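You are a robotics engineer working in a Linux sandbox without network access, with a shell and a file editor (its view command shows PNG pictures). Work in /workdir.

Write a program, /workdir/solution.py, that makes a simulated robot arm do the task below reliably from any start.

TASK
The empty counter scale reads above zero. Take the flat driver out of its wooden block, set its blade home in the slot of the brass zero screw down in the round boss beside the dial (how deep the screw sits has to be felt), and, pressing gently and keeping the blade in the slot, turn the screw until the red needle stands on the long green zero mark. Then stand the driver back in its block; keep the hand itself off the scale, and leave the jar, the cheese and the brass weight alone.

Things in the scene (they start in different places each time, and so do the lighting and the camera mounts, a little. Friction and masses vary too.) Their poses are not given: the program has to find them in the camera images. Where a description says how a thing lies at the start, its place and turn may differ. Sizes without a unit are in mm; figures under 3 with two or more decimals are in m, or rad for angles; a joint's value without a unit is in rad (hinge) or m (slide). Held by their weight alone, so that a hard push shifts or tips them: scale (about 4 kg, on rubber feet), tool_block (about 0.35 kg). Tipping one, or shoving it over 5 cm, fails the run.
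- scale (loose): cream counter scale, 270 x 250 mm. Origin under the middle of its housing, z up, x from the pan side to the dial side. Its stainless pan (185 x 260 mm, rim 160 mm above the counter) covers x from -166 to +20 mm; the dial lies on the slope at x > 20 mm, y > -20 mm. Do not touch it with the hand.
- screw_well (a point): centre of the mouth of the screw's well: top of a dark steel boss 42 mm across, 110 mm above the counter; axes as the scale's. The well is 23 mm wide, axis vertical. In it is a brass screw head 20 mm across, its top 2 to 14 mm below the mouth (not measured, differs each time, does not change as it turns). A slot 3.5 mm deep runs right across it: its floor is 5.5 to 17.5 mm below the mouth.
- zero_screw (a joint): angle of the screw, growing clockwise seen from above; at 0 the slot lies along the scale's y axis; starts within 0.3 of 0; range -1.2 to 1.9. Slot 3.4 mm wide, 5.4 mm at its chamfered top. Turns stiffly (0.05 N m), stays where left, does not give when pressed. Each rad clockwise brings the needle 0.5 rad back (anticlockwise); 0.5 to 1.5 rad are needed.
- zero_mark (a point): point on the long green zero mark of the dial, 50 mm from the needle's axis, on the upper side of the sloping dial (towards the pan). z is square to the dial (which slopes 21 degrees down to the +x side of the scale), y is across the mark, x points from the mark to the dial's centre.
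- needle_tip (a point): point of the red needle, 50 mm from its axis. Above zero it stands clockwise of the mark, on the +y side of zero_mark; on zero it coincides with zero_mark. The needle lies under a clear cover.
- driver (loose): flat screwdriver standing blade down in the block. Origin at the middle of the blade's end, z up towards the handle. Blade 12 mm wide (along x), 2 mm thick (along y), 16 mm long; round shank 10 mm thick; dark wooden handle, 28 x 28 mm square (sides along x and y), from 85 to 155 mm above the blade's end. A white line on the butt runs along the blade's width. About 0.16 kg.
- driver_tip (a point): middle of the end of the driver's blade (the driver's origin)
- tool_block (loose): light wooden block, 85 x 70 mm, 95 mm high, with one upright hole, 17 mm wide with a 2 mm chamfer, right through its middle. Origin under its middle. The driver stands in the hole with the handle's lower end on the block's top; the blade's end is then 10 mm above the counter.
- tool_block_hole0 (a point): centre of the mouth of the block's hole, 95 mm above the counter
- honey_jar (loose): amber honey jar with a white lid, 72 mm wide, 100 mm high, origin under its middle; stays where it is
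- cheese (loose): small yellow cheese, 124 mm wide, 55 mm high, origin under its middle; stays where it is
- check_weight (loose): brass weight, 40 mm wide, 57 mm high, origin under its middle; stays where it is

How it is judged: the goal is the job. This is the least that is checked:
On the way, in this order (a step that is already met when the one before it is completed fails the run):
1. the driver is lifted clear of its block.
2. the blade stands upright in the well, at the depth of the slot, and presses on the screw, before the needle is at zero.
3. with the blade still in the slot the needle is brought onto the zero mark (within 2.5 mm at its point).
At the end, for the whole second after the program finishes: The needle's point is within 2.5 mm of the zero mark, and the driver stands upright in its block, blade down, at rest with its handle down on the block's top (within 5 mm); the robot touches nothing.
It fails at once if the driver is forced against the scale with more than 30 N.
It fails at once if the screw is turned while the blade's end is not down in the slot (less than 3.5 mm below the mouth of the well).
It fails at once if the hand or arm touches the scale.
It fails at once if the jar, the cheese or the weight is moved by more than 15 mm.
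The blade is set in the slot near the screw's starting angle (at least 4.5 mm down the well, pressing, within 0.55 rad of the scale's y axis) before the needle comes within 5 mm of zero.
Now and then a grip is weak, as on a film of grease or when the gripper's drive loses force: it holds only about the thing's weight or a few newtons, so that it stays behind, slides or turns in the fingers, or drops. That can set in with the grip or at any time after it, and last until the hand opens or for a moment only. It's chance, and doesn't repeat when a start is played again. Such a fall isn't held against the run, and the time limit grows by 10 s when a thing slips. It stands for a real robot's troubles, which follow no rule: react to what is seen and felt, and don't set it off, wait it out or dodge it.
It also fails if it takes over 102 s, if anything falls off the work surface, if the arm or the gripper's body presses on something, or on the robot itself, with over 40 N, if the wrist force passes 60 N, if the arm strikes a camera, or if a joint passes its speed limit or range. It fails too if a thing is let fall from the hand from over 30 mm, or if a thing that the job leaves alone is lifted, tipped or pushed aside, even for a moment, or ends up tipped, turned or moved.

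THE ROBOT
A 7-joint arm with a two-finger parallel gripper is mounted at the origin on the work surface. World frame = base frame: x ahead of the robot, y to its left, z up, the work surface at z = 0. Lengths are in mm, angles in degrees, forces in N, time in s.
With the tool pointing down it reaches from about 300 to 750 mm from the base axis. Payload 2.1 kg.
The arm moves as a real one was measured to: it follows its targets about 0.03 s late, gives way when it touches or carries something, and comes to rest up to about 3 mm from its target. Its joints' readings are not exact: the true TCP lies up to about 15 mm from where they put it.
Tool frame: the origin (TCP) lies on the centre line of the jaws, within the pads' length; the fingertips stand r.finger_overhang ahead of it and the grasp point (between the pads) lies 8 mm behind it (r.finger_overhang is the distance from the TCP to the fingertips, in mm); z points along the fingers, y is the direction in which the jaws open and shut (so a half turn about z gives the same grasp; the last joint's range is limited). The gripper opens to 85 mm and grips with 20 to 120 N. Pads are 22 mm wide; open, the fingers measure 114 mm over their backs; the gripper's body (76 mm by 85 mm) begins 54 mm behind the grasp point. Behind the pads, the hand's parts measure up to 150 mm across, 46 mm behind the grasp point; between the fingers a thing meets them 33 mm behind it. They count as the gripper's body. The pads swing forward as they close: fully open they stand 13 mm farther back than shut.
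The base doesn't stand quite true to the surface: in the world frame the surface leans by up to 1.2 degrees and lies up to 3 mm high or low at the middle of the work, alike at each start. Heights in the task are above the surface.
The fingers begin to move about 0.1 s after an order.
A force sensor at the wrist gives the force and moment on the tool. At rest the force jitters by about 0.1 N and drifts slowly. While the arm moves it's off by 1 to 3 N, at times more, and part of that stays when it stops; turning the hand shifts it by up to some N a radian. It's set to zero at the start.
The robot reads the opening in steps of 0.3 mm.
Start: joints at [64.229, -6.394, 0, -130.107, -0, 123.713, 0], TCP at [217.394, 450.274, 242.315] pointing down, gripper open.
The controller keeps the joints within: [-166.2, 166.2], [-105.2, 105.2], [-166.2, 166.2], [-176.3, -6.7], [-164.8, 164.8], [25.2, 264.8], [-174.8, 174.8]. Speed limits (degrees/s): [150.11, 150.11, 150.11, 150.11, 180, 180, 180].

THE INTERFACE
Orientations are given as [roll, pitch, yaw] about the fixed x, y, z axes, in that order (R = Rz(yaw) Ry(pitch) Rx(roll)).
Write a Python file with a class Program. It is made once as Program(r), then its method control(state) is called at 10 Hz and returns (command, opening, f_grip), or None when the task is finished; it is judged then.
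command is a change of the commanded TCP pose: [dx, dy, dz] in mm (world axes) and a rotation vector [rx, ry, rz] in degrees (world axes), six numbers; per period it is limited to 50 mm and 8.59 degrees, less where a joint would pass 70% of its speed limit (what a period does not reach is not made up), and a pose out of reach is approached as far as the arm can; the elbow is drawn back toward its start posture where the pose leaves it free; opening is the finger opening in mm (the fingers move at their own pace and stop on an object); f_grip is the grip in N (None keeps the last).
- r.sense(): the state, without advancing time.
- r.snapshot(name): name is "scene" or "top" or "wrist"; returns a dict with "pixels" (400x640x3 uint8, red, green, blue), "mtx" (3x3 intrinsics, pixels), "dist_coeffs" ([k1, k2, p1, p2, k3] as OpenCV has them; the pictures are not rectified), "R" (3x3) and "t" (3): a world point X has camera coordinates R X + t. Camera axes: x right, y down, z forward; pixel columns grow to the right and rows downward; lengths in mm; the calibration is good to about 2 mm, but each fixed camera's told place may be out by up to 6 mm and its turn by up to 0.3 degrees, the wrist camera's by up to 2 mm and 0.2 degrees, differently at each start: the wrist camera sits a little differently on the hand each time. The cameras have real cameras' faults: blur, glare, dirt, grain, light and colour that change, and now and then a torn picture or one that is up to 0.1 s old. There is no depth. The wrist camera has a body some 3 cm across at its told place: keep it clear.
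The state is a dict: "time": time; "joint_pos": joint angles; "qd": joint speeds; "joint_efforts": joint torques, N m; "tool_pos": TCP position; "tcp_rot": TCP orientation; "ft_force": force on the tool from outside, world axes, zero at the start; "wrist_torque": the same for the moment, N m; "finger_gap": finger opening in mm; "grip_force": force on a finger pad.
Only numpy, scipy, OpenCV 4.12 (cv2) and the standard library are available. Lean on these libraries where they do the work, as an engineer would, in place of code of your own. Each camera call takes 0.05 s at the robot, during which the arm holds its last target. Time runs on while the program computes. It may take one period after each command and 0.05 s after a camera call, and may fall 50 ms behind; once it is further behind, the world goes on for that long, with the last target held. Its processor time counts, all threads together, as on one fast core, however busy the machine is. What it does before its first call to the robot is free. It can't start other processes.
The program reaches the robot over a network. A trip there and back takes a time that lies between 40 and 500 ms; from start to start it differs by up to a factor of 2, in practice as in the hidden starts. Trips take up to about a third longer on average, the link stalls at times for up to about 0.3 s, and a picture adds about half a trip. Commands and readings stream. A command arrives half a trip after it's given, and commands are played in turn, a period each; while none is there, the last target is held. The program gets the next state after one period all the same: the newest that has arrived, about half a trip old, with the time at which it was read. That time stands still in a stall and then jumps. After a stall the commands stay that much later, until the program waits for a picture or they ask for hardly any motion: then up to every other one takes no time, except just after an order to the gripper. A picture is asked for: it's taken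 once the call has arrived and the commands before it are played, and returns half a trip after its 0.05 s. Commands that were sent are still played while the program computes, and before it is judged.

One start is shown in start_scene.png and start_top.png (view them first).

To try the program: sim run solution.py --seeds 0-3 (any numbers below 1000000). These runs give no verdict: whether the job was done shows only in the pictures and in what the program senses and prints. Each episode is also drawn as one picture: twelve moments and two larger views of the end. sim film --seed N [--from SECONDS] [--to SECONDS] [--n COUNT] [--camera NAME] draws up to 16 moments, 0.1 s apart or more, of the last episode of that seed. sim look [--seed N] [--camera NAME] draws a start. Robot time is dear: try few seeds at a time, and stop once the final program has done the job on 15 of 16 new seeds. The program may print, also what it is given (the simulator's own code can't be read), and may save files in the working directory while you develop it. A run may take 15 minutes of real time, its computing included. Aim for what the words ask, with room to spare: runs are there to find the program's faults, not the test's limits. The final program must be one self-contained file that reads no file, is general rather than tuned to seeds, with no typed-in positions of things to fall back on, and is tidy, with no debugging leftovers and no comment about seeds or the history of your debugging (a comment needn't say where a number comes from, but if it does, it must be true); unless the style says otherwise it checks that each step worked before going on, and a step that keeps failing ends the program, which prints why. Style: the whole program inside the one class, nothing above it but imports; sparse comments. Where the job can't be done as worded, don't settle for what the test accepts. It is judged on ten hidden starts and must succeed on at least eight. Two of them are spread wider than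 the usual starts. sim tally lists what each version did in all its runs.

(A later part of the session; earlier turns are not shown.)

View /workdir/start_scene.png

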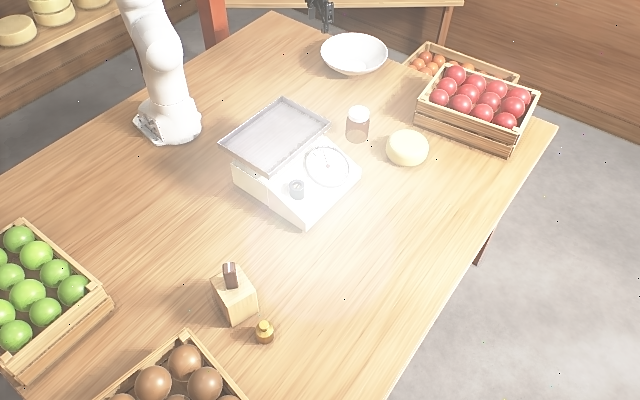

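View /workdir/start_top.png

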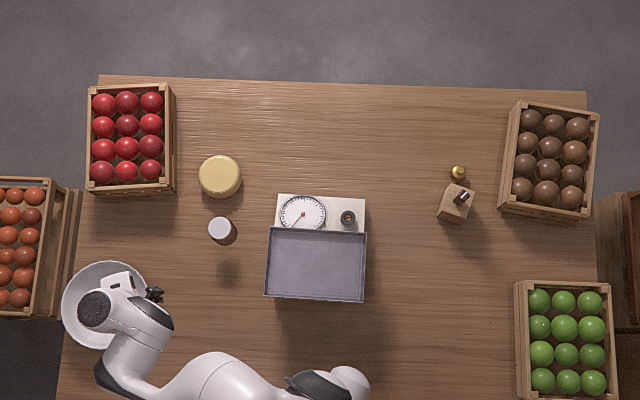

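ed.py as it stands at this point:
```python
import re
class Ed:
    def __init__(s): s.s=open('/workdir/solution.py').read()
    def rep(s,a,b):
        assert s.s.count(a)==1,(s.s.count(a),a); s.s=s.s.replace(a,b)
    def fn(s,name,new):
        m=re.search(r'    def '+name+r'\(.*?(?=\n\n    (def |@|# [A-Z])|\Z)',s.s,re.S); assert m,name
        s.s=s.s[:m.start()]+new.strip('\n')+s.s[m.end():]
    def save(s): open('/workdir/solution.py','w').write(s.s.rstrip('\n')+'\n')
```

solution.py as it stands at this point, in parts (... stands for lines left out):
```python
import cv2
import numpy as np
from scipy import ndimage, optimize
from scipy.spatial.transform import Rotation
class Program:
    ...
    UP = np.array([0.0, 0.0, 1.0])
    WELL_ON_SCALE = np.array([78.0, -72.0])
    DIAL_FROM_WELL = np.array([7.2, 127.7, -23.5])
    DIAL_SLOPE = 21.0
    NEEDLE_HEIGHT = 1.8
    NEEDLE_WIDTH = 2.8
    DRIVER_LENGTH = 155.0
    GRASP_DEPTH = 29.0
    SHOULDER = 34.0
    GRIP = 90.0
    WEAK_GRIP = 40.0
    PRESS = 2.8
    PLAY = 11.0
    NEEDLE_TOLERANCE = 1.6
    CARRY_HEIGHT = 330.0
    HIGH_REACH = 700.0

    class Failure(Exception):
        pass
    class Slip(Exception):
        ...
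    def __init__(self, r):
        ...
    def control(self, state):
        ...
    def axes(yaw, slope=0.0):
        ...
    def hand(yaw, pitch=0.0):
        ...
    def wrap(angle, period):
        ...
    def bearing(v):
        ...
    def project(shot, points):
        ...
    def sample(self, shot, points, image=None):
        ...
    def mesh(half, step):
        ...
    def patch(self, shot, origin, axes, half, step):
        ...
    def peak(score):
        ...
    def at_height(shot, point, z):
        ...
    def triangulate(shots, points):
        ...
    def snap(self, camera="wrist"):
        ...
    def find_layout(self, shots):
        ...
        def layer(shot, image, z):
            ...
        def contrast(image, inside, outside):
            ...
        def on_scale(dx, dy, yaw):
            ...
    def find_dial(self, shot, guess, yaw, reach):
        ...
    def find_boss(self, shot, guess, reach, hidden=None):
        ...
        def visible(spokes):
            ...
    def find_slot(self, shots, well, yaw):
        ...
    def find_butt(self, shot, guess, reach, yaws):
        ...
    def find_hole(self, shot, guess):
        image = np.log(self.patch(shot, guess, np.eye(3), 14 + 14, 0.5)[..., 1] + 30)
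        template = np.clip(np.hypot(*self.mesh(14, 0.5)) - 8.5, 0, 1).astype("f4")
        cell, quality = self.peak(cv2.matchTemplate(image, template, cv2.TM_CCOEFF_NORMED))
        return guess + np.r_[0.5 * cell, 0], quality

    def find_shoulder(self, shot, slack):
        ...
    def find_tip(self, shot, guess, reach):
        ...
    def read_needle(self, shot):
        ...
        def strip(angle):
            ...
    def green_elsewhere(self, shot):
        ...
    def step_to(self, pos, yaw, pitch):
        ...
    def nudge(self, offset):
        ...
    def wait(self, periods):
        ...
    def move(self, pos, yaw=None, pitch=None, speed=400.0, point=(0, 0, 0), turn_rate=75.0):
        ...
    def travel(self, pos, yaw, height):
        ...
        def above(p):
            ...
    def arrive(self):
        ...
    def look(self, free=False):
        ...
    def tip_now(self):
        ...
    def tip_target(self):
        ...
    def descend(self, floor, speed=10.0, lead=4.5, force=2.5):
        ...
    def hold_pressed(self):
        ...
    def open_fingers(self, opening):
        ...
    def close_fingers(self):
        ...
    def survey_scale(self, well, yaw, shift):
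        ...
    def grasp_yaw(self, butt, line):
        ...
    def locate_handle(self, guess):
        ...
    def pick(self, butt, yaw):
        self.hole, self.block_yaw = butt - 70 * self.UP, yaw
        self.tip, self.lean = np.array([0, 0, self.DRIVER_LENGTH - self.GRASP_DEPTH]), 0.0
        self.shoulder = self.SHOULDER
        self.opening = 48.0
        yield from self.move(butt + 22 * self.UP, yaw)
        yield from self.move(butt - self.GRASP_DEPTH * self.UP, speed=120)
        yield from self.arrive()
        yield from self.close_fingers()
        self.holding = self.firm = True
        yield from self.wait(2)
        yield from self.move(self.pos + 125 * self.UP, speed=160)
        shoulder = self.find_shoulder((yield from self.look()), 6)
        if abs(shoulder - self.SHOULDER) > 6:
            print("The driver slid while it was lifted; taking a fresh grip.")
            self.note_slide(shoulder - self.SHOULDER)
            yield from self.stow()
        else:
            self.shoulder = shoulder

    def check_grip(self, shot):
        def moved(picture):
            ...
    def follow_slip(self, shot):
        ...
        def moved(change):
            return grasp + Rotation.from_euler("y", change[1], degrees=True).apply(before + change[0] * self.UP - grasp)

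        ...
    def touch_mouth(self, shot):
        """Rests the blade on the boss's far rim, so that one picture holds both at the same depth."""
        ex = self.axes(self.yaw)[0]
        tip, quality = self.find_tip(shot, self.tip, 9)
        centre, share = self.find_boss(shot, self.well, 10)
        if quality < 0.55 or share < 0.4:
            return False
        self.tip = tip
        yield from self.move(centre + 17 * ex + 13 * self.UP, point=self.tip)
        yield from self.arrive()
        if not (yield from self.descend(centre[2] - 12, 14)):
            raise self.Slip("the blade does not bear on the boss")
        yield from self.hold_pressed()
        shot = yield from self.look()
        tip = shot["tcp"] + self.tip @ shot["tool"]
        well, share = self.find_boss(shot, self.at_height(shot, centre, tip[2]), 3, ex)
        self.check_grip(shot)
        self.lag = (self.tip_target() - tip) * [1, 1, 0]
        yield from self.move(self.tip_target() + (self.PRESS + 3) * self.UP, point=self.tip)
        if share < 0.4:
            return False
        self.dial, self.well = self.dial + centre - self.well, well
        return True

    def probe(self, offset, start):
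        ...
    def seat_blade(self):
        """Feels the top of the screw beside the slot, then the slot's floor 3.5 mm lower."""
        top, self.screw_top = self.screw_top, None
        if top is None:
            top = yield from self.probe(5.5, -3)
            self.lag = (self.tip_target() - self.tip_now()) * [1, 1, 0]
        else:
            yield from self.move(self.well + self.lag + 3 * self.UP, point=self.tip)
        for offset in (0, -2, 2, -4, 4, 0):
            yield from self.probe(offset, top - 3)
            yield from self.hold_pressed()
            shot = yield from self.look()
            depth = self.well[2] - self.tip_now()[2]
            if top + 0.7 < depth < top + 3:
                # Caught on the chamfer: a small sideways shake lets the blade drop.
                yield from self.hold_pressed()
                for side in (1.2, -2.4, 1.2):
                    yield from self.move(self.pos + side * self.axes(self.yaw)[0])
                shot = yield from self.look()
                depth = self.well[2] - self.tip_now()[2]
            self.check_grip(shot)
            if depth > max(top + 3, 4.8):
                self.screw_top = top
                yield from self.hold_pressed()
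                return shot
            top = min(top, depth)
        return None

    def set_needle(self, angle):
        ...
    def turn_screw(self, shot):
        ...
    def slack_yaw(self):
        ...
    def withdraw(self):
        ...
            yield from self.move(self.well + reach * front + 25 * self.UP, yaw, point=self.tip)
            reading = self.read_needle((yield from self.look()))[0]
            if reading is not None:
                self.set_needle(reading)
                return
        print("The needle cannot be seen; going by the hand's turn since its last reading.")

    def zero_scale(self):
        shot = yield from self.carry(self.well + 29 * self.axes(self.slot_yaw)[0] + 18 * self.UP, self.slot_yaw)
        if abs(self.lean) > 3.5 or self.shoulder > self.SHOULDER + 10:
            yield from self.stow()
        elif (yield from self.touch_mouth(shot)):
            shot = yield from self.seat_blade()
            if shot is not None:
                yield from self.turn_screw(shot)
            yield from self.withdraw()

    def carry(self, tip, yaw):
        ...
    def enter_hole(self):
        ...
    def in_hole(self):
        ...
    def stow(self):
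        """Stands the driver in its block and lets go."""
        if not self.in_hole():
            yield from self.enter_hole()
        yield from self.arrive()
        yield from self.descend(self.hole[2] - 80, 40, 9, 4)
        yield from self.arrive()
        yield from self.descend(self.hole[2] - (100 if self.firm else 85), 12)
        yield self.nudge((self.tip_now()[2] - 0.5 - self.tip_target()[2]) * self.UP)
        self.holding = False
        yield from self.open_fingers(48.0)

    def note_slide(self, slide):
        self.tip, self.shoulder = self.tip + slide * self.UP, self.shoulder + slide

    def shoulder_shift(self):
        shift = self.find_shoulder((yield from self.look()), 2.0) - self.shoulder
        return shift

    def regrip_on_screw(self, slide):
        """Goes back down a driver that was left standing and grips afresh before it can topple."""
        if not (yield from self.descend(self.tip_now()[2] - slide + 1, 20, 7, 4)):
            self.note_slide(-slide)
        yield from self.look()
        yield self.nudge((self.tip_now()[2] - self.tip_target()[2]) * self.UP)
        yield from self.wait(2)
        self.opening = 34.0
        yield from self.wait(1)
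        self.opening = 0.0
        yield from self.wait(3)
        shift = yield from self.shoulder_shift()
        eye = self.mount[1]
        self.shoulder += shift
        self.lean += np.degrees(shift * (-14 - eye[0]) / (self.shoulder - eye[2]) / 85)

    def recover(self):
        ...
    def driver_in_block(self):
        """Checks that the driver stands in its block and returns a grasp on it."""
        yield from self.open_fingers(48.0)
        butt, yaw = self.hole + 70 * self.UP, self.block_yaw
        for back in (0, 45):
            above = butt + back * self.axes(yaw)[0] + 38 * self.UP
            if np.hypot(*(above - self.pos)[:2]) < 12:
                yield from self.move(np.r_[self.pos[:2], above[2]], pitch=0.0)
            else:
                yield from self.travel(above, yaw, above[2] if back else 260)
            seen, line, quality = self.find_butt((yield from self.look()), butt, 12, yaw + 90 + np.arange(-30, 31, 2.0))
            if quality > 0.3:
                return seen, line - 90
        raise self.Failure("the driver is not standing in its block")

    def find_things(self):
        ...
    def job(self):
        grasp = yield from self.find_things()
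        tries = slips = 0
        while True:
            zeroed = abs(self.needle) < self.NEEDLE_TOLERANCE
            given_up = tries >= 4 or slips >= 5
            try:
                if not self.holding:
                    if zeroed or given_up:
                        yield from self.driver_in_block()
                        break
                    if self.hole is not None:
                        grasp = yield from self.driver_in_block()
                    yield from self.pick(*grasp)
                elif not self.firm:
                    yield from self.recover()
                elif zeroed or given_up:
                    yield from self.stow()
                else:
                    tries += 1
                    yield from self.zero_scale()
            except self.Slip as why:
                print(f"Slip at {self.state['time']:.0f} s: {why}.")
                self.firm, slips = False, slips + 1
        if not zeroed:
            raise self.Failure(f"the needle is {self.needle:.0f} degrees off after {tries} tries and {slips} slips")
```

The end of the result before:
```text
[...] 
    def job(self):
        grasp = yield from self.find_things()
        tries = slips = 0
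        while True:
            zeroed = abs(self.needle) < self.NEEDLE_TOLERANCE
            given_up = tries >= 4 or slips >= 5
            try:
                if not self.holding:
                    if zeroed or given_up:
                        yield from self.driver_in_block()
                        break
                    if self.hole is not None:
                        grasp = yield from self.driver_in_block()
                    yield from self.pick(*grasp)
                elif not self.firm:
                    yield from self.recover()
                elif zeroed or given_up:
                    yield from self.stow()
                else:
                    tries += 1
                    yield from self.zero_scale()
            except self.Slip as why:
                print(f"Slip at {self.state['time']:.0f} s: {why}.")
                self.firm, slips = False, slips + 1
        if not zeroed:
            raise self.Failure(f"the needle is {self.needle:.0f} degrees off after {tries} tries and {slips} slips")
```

```bash
cd /workdir; cp dbg_solution.py solution.py; python3 - <<'E'
from ed import *
e=Ed()
e.rep('''            print("The driver slid while it was lifted; taking a fresh grip.")
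            self.note_slide(shoulder - self.SHOULDER)
            yield from self.stow()
        else:
            self.shoulder = shoulder
''','''            self.note_slide(shoulder - self.SHOULDER)
            raise self.Slip("the driver slid while it was lifted")
        self.shoulder = shoulder
''')
e.rep('''        yield from self.descend(self.hole[2] - 80, 40, 9, 4)
        yield from self.arrive()
        yield from self.descend(self.hole[2] - (100 if self.firm else 85), 12)
''','''        if not (yield from self.descend(self.hole[2] - 78, 40, 7, 4)):
            yield from self.arrive()
            yield from self.descend(self.hole[2] - (100 if self.firm else 85), 12)
''')
e.fn('shoulder_shift','''
    def shoulder_shift(self):
        shot = yield from self.look()
        print("shift", self.state["time"], self.find_shoulder(shot, 2.0) - self.shoulder, self.state["grip_force"])  # DBG
        return self.find_shoulder(shot, 2.0) - self.shoulder
''')
e.rep('''    def zero_scale(self):
        shot = yield from self.carry(self.well + 29 * self.axes(self.slot_yaw)[0] + 18 * self.UP, self.slot_yaw)
''','''    def zero_scale(self, aside):
        """One try at the screw, begun from a viewpoint moved aside by the given distance."""
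        shot = yield from self.carry(self.well + np.array([29, aside, 18]) @ self.axes(self.slot_yaw), self.slot_yaw)
''')
e.rep("yield from self.zero_scale()","yield from self.zero_scale((0, 10, -10, 18)[tries - 1])")
e.rep('''            return grasp + Rotation.from_euler("y", change[1], degrees=True).apply(before + change[0] * self.UP - grasp)
''','''            tilt = Rotation.from_euler("y", change[1], degrees=True)
            return grasp + tilt.apply(before + change[0] * self.UP - grasp)
''')
e.rep('''            seen, line, quality = self.find_butt((yield from self.look()), butt, 12, yaw + 90 + np.arange(-30, 31, 2.0))
''','''            shot = yield from self.look()
            seen, line, quality = self.find_butt(shot, butt, 12, yaw + 90 + np.arange(-30, 31, 2.0))
''')
e.rep("np.eye(3), 14 + 14, 0.5)","np.eye(3), 28, 0.5)")
e.rep("    PRESS = 2.8\n","    PRESS = 2.8  # mm of the arm's give, about 6 N\n")
e.rep("    SHOULDER = 34.0\n","    SHOULDER = 34.0  # where the handle's lower end appears ahead of the TCP in a good grasp\n")
e.save()
E
cp solution.py dbg_solution.py; grep -v '# DBG' dbg_solution.py > solution.py; awk 'length>120' solution.py; sim run solution.py --seeds 100-107
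```

```text
seed 100: ran (48.42 s, 1.02 s of it while the program computed)
  peaks (forces smoothed over 0.04 s; joint_speed as a share of its limit): {'wrist_N': 6.76, 'joint_speed': 0.38}
  printed:
    Done: the needle reads -0.4 degrees and the driver is back in its block.
seed 101: ran (47.24 s, 1.2 s of it while the program computed)
  peaks (forces smoothed over 0.04 s; joint_speed as a share of its limit): {'wrist_N': 6.91, 'joint_speed': 0.38}
  printed:
    Done: the needle reads -0.4 degrees and the driver is back in its block.
seed 102: ran (47.15 s, 1.13 s of it while the program computed)
  peaks (forces smoothed over 0.04 s; joint_speed as a share of its limit): {'wrist_N': 6.57, 'joint_speed': 0.33}
  printed:
    Done: the needle reads 1.0 degrees and the driver is back in its block.
seed 103: ran (52.05 s, 1.27 s of it while the program computed)
  peaks (forces smoothed over 0.04 s; joint_speed as a share of its limit): {'wrist_N': 7.24, 'joint_speed': 0.37}
  printed:
    Done: the needle reads -0.2 degrees and the driver is back in its block.
seed 104: ran (50.27 s, 0.88 s of it while the program computed)
  peaks (forces smoothed over 0.04 s; joint_speed as a share of its limit): {'wrist_N': 7.98, 'joint_speed': 0.37}
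  printed:
    Done: the needle reads 0.5 degrees and the driver is back in its block.
seed 105: ran (58.58 s, 1.01 s of it while the program computed)
  peaks (forces smoothed over 0.04 s; joint_speed as a share of its limit): {'wrist_N': 7.09, 'joint_speed': 0.37}
  printed:
    Slip at 16 s: the grip lost its force.
    Done: the needle reads 0.2 degrees and the driver is back in its block.
seed 106: ran (56.87 s, 0.84 s of it while the program computed)
  peaks (forces smoothed over 0.04 s; joint_speed as a share of its limit): {'wrist_N': 9.22, 'joint_speed': 0.49}
  printed:
    Done: the needle reads -0.0 degrees and the driver is back in its block.
seed 107: ran (48.56 s, 1.24 s of it while the program computed)
  peaks (forces smoothed over 0.04 s; joint_speed as a share of its limit): {'wrist_N': 7.29, 'joint_speed': 0.43}
  printed:
    Done: the needle reads 0.2 degrees and the driver is back in its block.
seed 100 drawn, picture: /workdir/pics/film_63_100.png
seed 101 drawn, picture: /workdir/pics/film_63_101.png
seed 102 drawn, picture: /workdir/pics/film_63_102.png
seed 103 drawn, picture: /workdir/pics/film_63_103.png
seed 104 drawn, picture: /workdir/pics/film_63_104.png
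seed 105 drawn, picture: /workdir/pics/film_63_105.png
seed 106 drawn, picture: /workdir/pics/film_63_106.png
seed 107 drawn, picture: /workdir/pics/film_63_107.png
8 run
```

View /workdir/pics/film_63_102.png

```bash
cd /workdir; sim run solution.py --seeds 108-115 | grep -v printed; sim tally solution.py | tail -3
```

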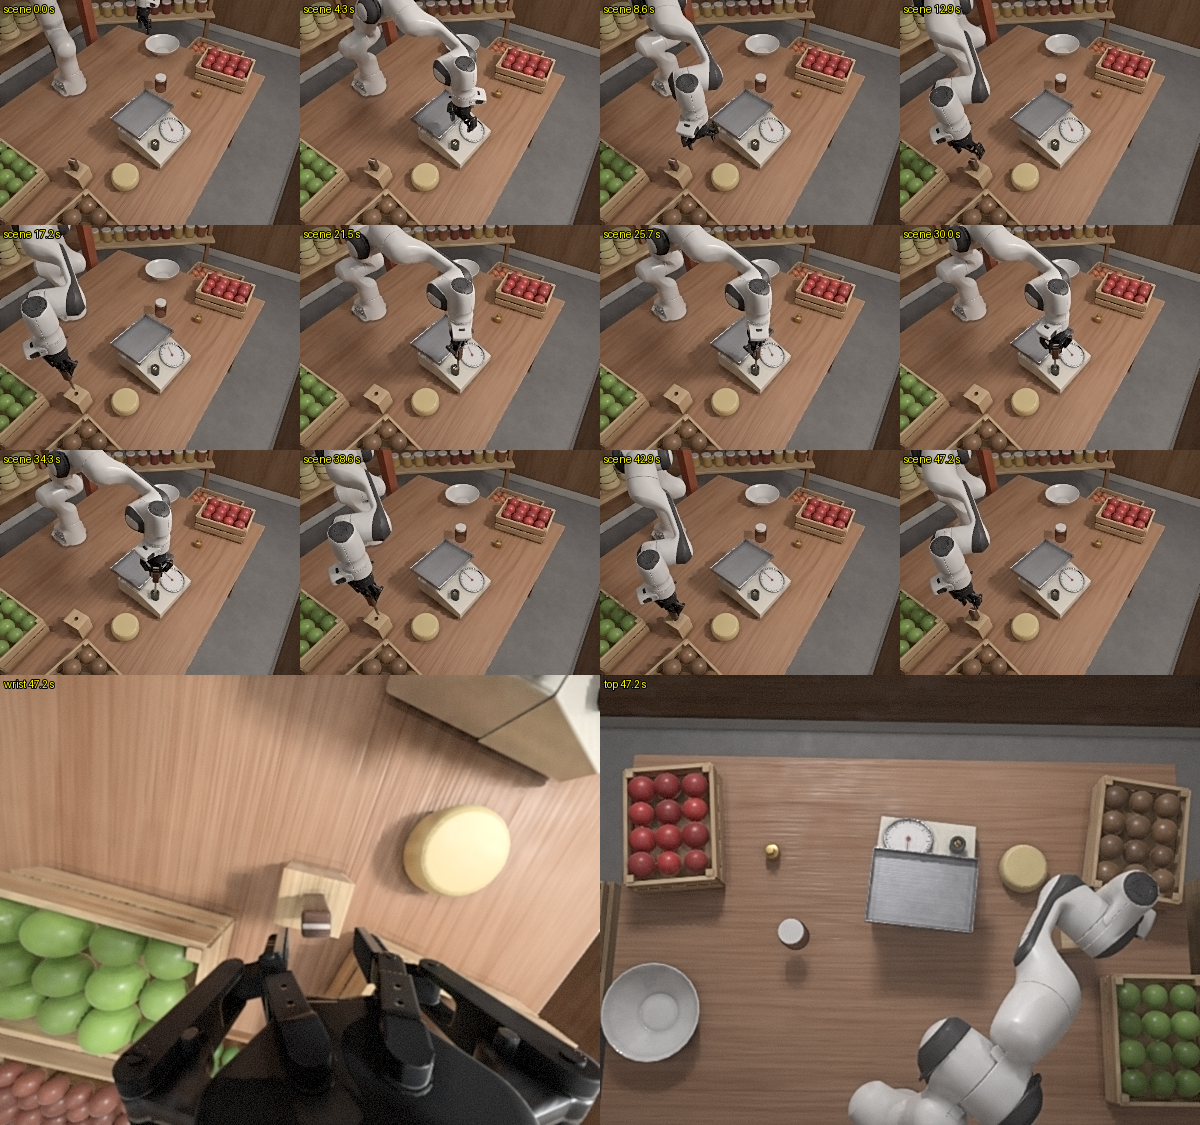

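```text
seed 108: ran (48.62 s, 1.07 s of it while the program computed)
  peaks (forces smoothed over 0.04 s; joint_speed as a share of its limit): {'wrist_N': 6.46, 'joint_speed': 0.37}
    Done: the needle reads -0.3 degrees and the driver is back in its block.
seed 109: ran (52.43 s, 0.8 s of it while the program computed)
  peaks (forces smoothed over 0.04 s; joint_speed as a share of its limit): {'wrist_N': 6.84, 'joint_speed': 0.36}
    Done: the needle reads 0.2 degrees and the driver is back in its block.
seed 110: ran (49.46 s, 0.82 s of it while the program computed)
  peaks (forces smoothed over 0.04 s; joint_speed as a share of its limit): {'wrist_N': 5.76, 'joint_speed': 0.36}
    Done: the needle reads 0.2 degrees and the driver is back in its block.
seed 111: ran (46.53 s, 1.01 s of it while the program computed)
  peaks (forces smoothed over 0.04 s; joint_speed as a share of its limit): {'wrist_N': 8.07, 'joint_speed': 0.47}
    Done: the needle reads 0.5 degrees and the driver is back in its block.
seed 112: ran (52.36 s, 1.2 s of it while the program computed)
  peaks (forces smoothed over 0.04 s; joint_speed as a share of its limit): {'wrist_N': 7.88, 'joint_speed': 0.35}
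    Slip at 12 s: the grip lost its force.
    Done: the needle reads 0.2 degrees and the driver is back in its block.
seed 113: ran (52.66 s, 1.11 s of it while the program computed)
  peaks (forces smoothed over 0.04 s; joint_speed as a share of its limit): {'wrist_N': 6.12, 'joint_speed': 0.38}
    Done: the needle reads 0.3 degrees and the driver is back in its block.
seed 114: ran (47.71 s, 0.95 s of it while the program computed)
  peaks (forces smoothed over 0.04 s; joint_speed as a share of its limit): {'wrist_N': 6.09, 'joint_speed': 0.37}
    Done: the needle reads 0.4 degrees and the driver is back in its block.
seed 115: ran (51.59 s, 0.71 s of it while the program computed)
  peaks (forces smoothed over 0.04 s; joint_speed as a share of its limit): {'wrist_N': 9.08, 'joint_speed': 0.43}
    Done: the needle reads -0.2 degrees and the driver is back in its block.
seed 108 drawn, picture: /workdir/pics/film_71_108.png
seed 109 drawn, picture: /workdir/pics/film_71_109.png
seed 110 drawn, picture: /workdir/pics/film_71_110.png
seed 111 drawn, picture: /workdir/pics/film_71_111.png
seed 112 drawn, picture: /workdir/pics/film_71_112.png
seed 113 drawn, picture: /workdir/pics/film_71_113.png
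seed 114 drawn, picture: /workdir/pics/film_71_114.png
seed 115 drawn, picture: /workdir/pics/film_71_115.png
8 run
version 12, dev.py: 1 runs, on seeds 13; peak wrist force 6 N, highest fall 139 mm, largest shift of a thing to be left alone 0 mm
version 13, dev.py: 1 runs, on seeds 12; peak wrist force 7 N, highest fall 0 mm, largest shift of a thing to be left alone 0 mm
version 14, solution.py as it stands: 16 runs, on seeds 100-115; peak wrist force 9 N, highest fall 0 mm, largest shift of a thing to be left alone 0 mm
```

```bash
cd /workdir; python3 -c "
import cv2,numpy as np,glob
A=[];B=[]
for s in range(100,116):
  im=cv2.imread(glob.glob(f'pics/film_*_{s}.png')[0]); t=im[675:,600:]; w=im[675:,:600]
  g=cv2.GaussianBlur((t[...,2].astype('f4')-t[...,1])*0+t.min(2),(0,0),9); g[:100]=0;g[270:]=0;g[:,:220]=0;g[:,400:]=0
  y,x=np.unravel_index(g.argmax(),g.shape)
  a=cv2.resize(t[y-45:y+45,x-45:x+75],None,fx=3,fy=3,interpolation=cv2.INTER_CUBIC); cv2.putText(a,str(s),(5,20),0,.7,(0,255,255),2)
  A.append(np.hstack([a,cv2.resize(w[150:285,275:355],(160,270))]))
cv2.imwrite('m.png',np.vstack([np.hstack(A[i:i+4]) for i in range(0,16,4)]))"; sim film --seed 102 --from 32 --to 35.5 --n 4 --camera wrist
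```

View /workdir/m.png

```text
picture: /workdir/pics/part_0_102.png
```

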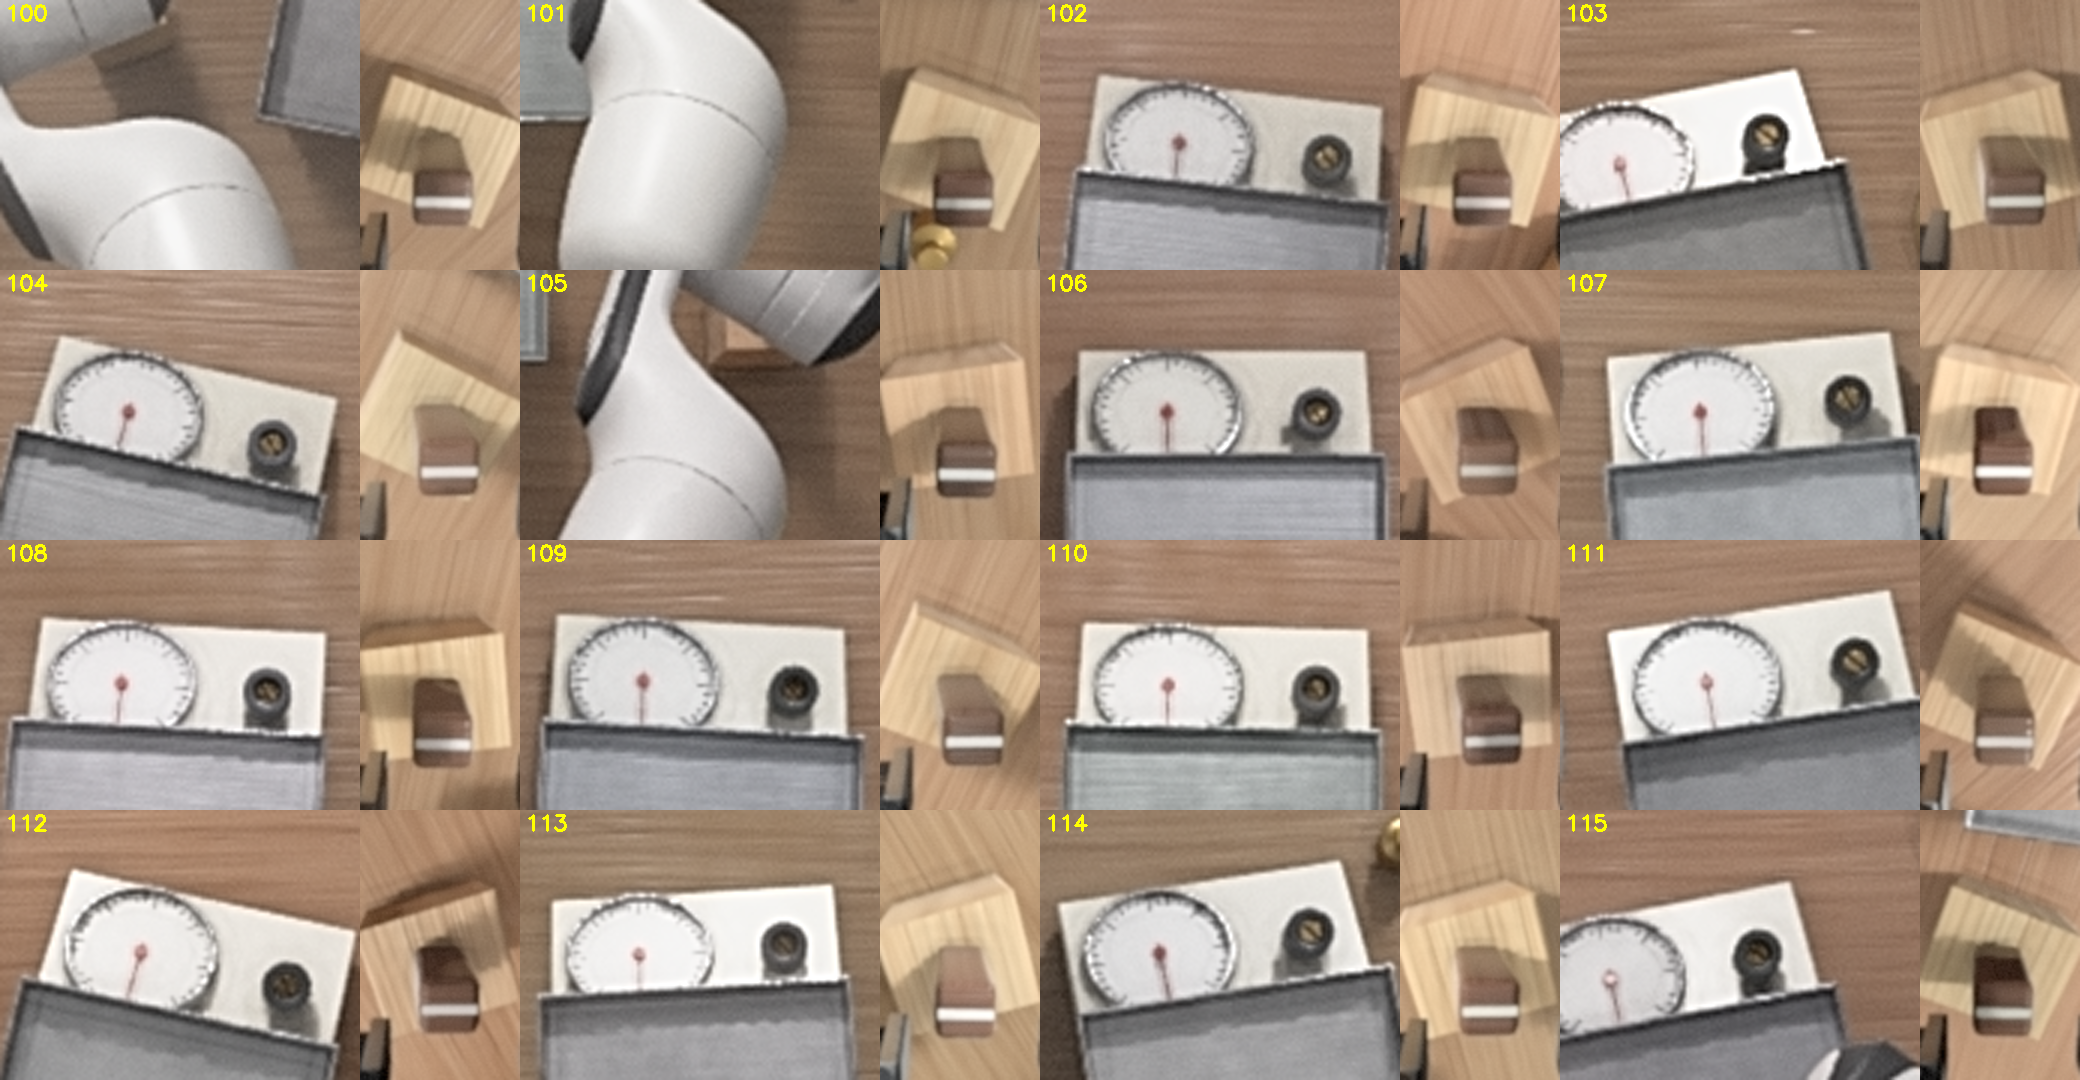

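```bash
cd /workdir; python3 -c "
import cv2,numpy as np,glob
A=[cv2.resize(cv2.imread(glob.glob(f'pics/film_*_{s}.png')[0])[675+100:675+260,600+210:600+410],None,fx=2,fy=2,interpolation=cv2.INTER_CUBIC) for s in (100,101,105)]
p=cv2.imread('pics/part_0_102.png'); p=cv2.resize(p,(1200,p.shape[0]*1200//p.shape[1]))
cv2.imwrite('m.png',np.vstack([np.hstack(A),p]))"; grep -nE 'DBG|dbg|seed|open\(' solution.py; wc -l solution.py
```

View /workdir/m.png

```text
782 solution.py
```

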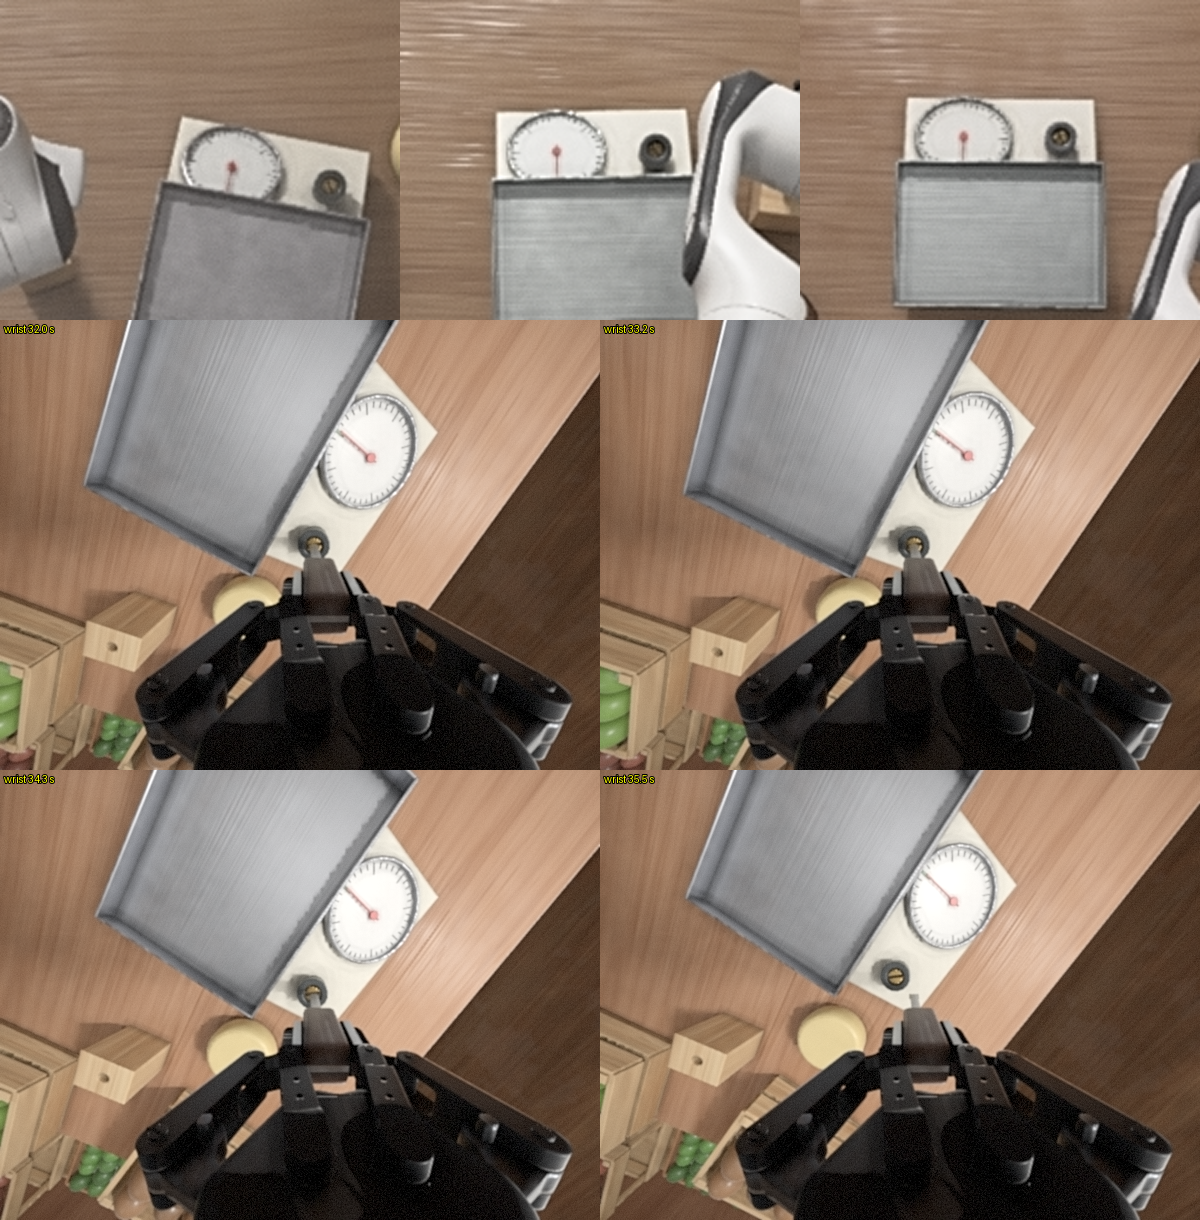

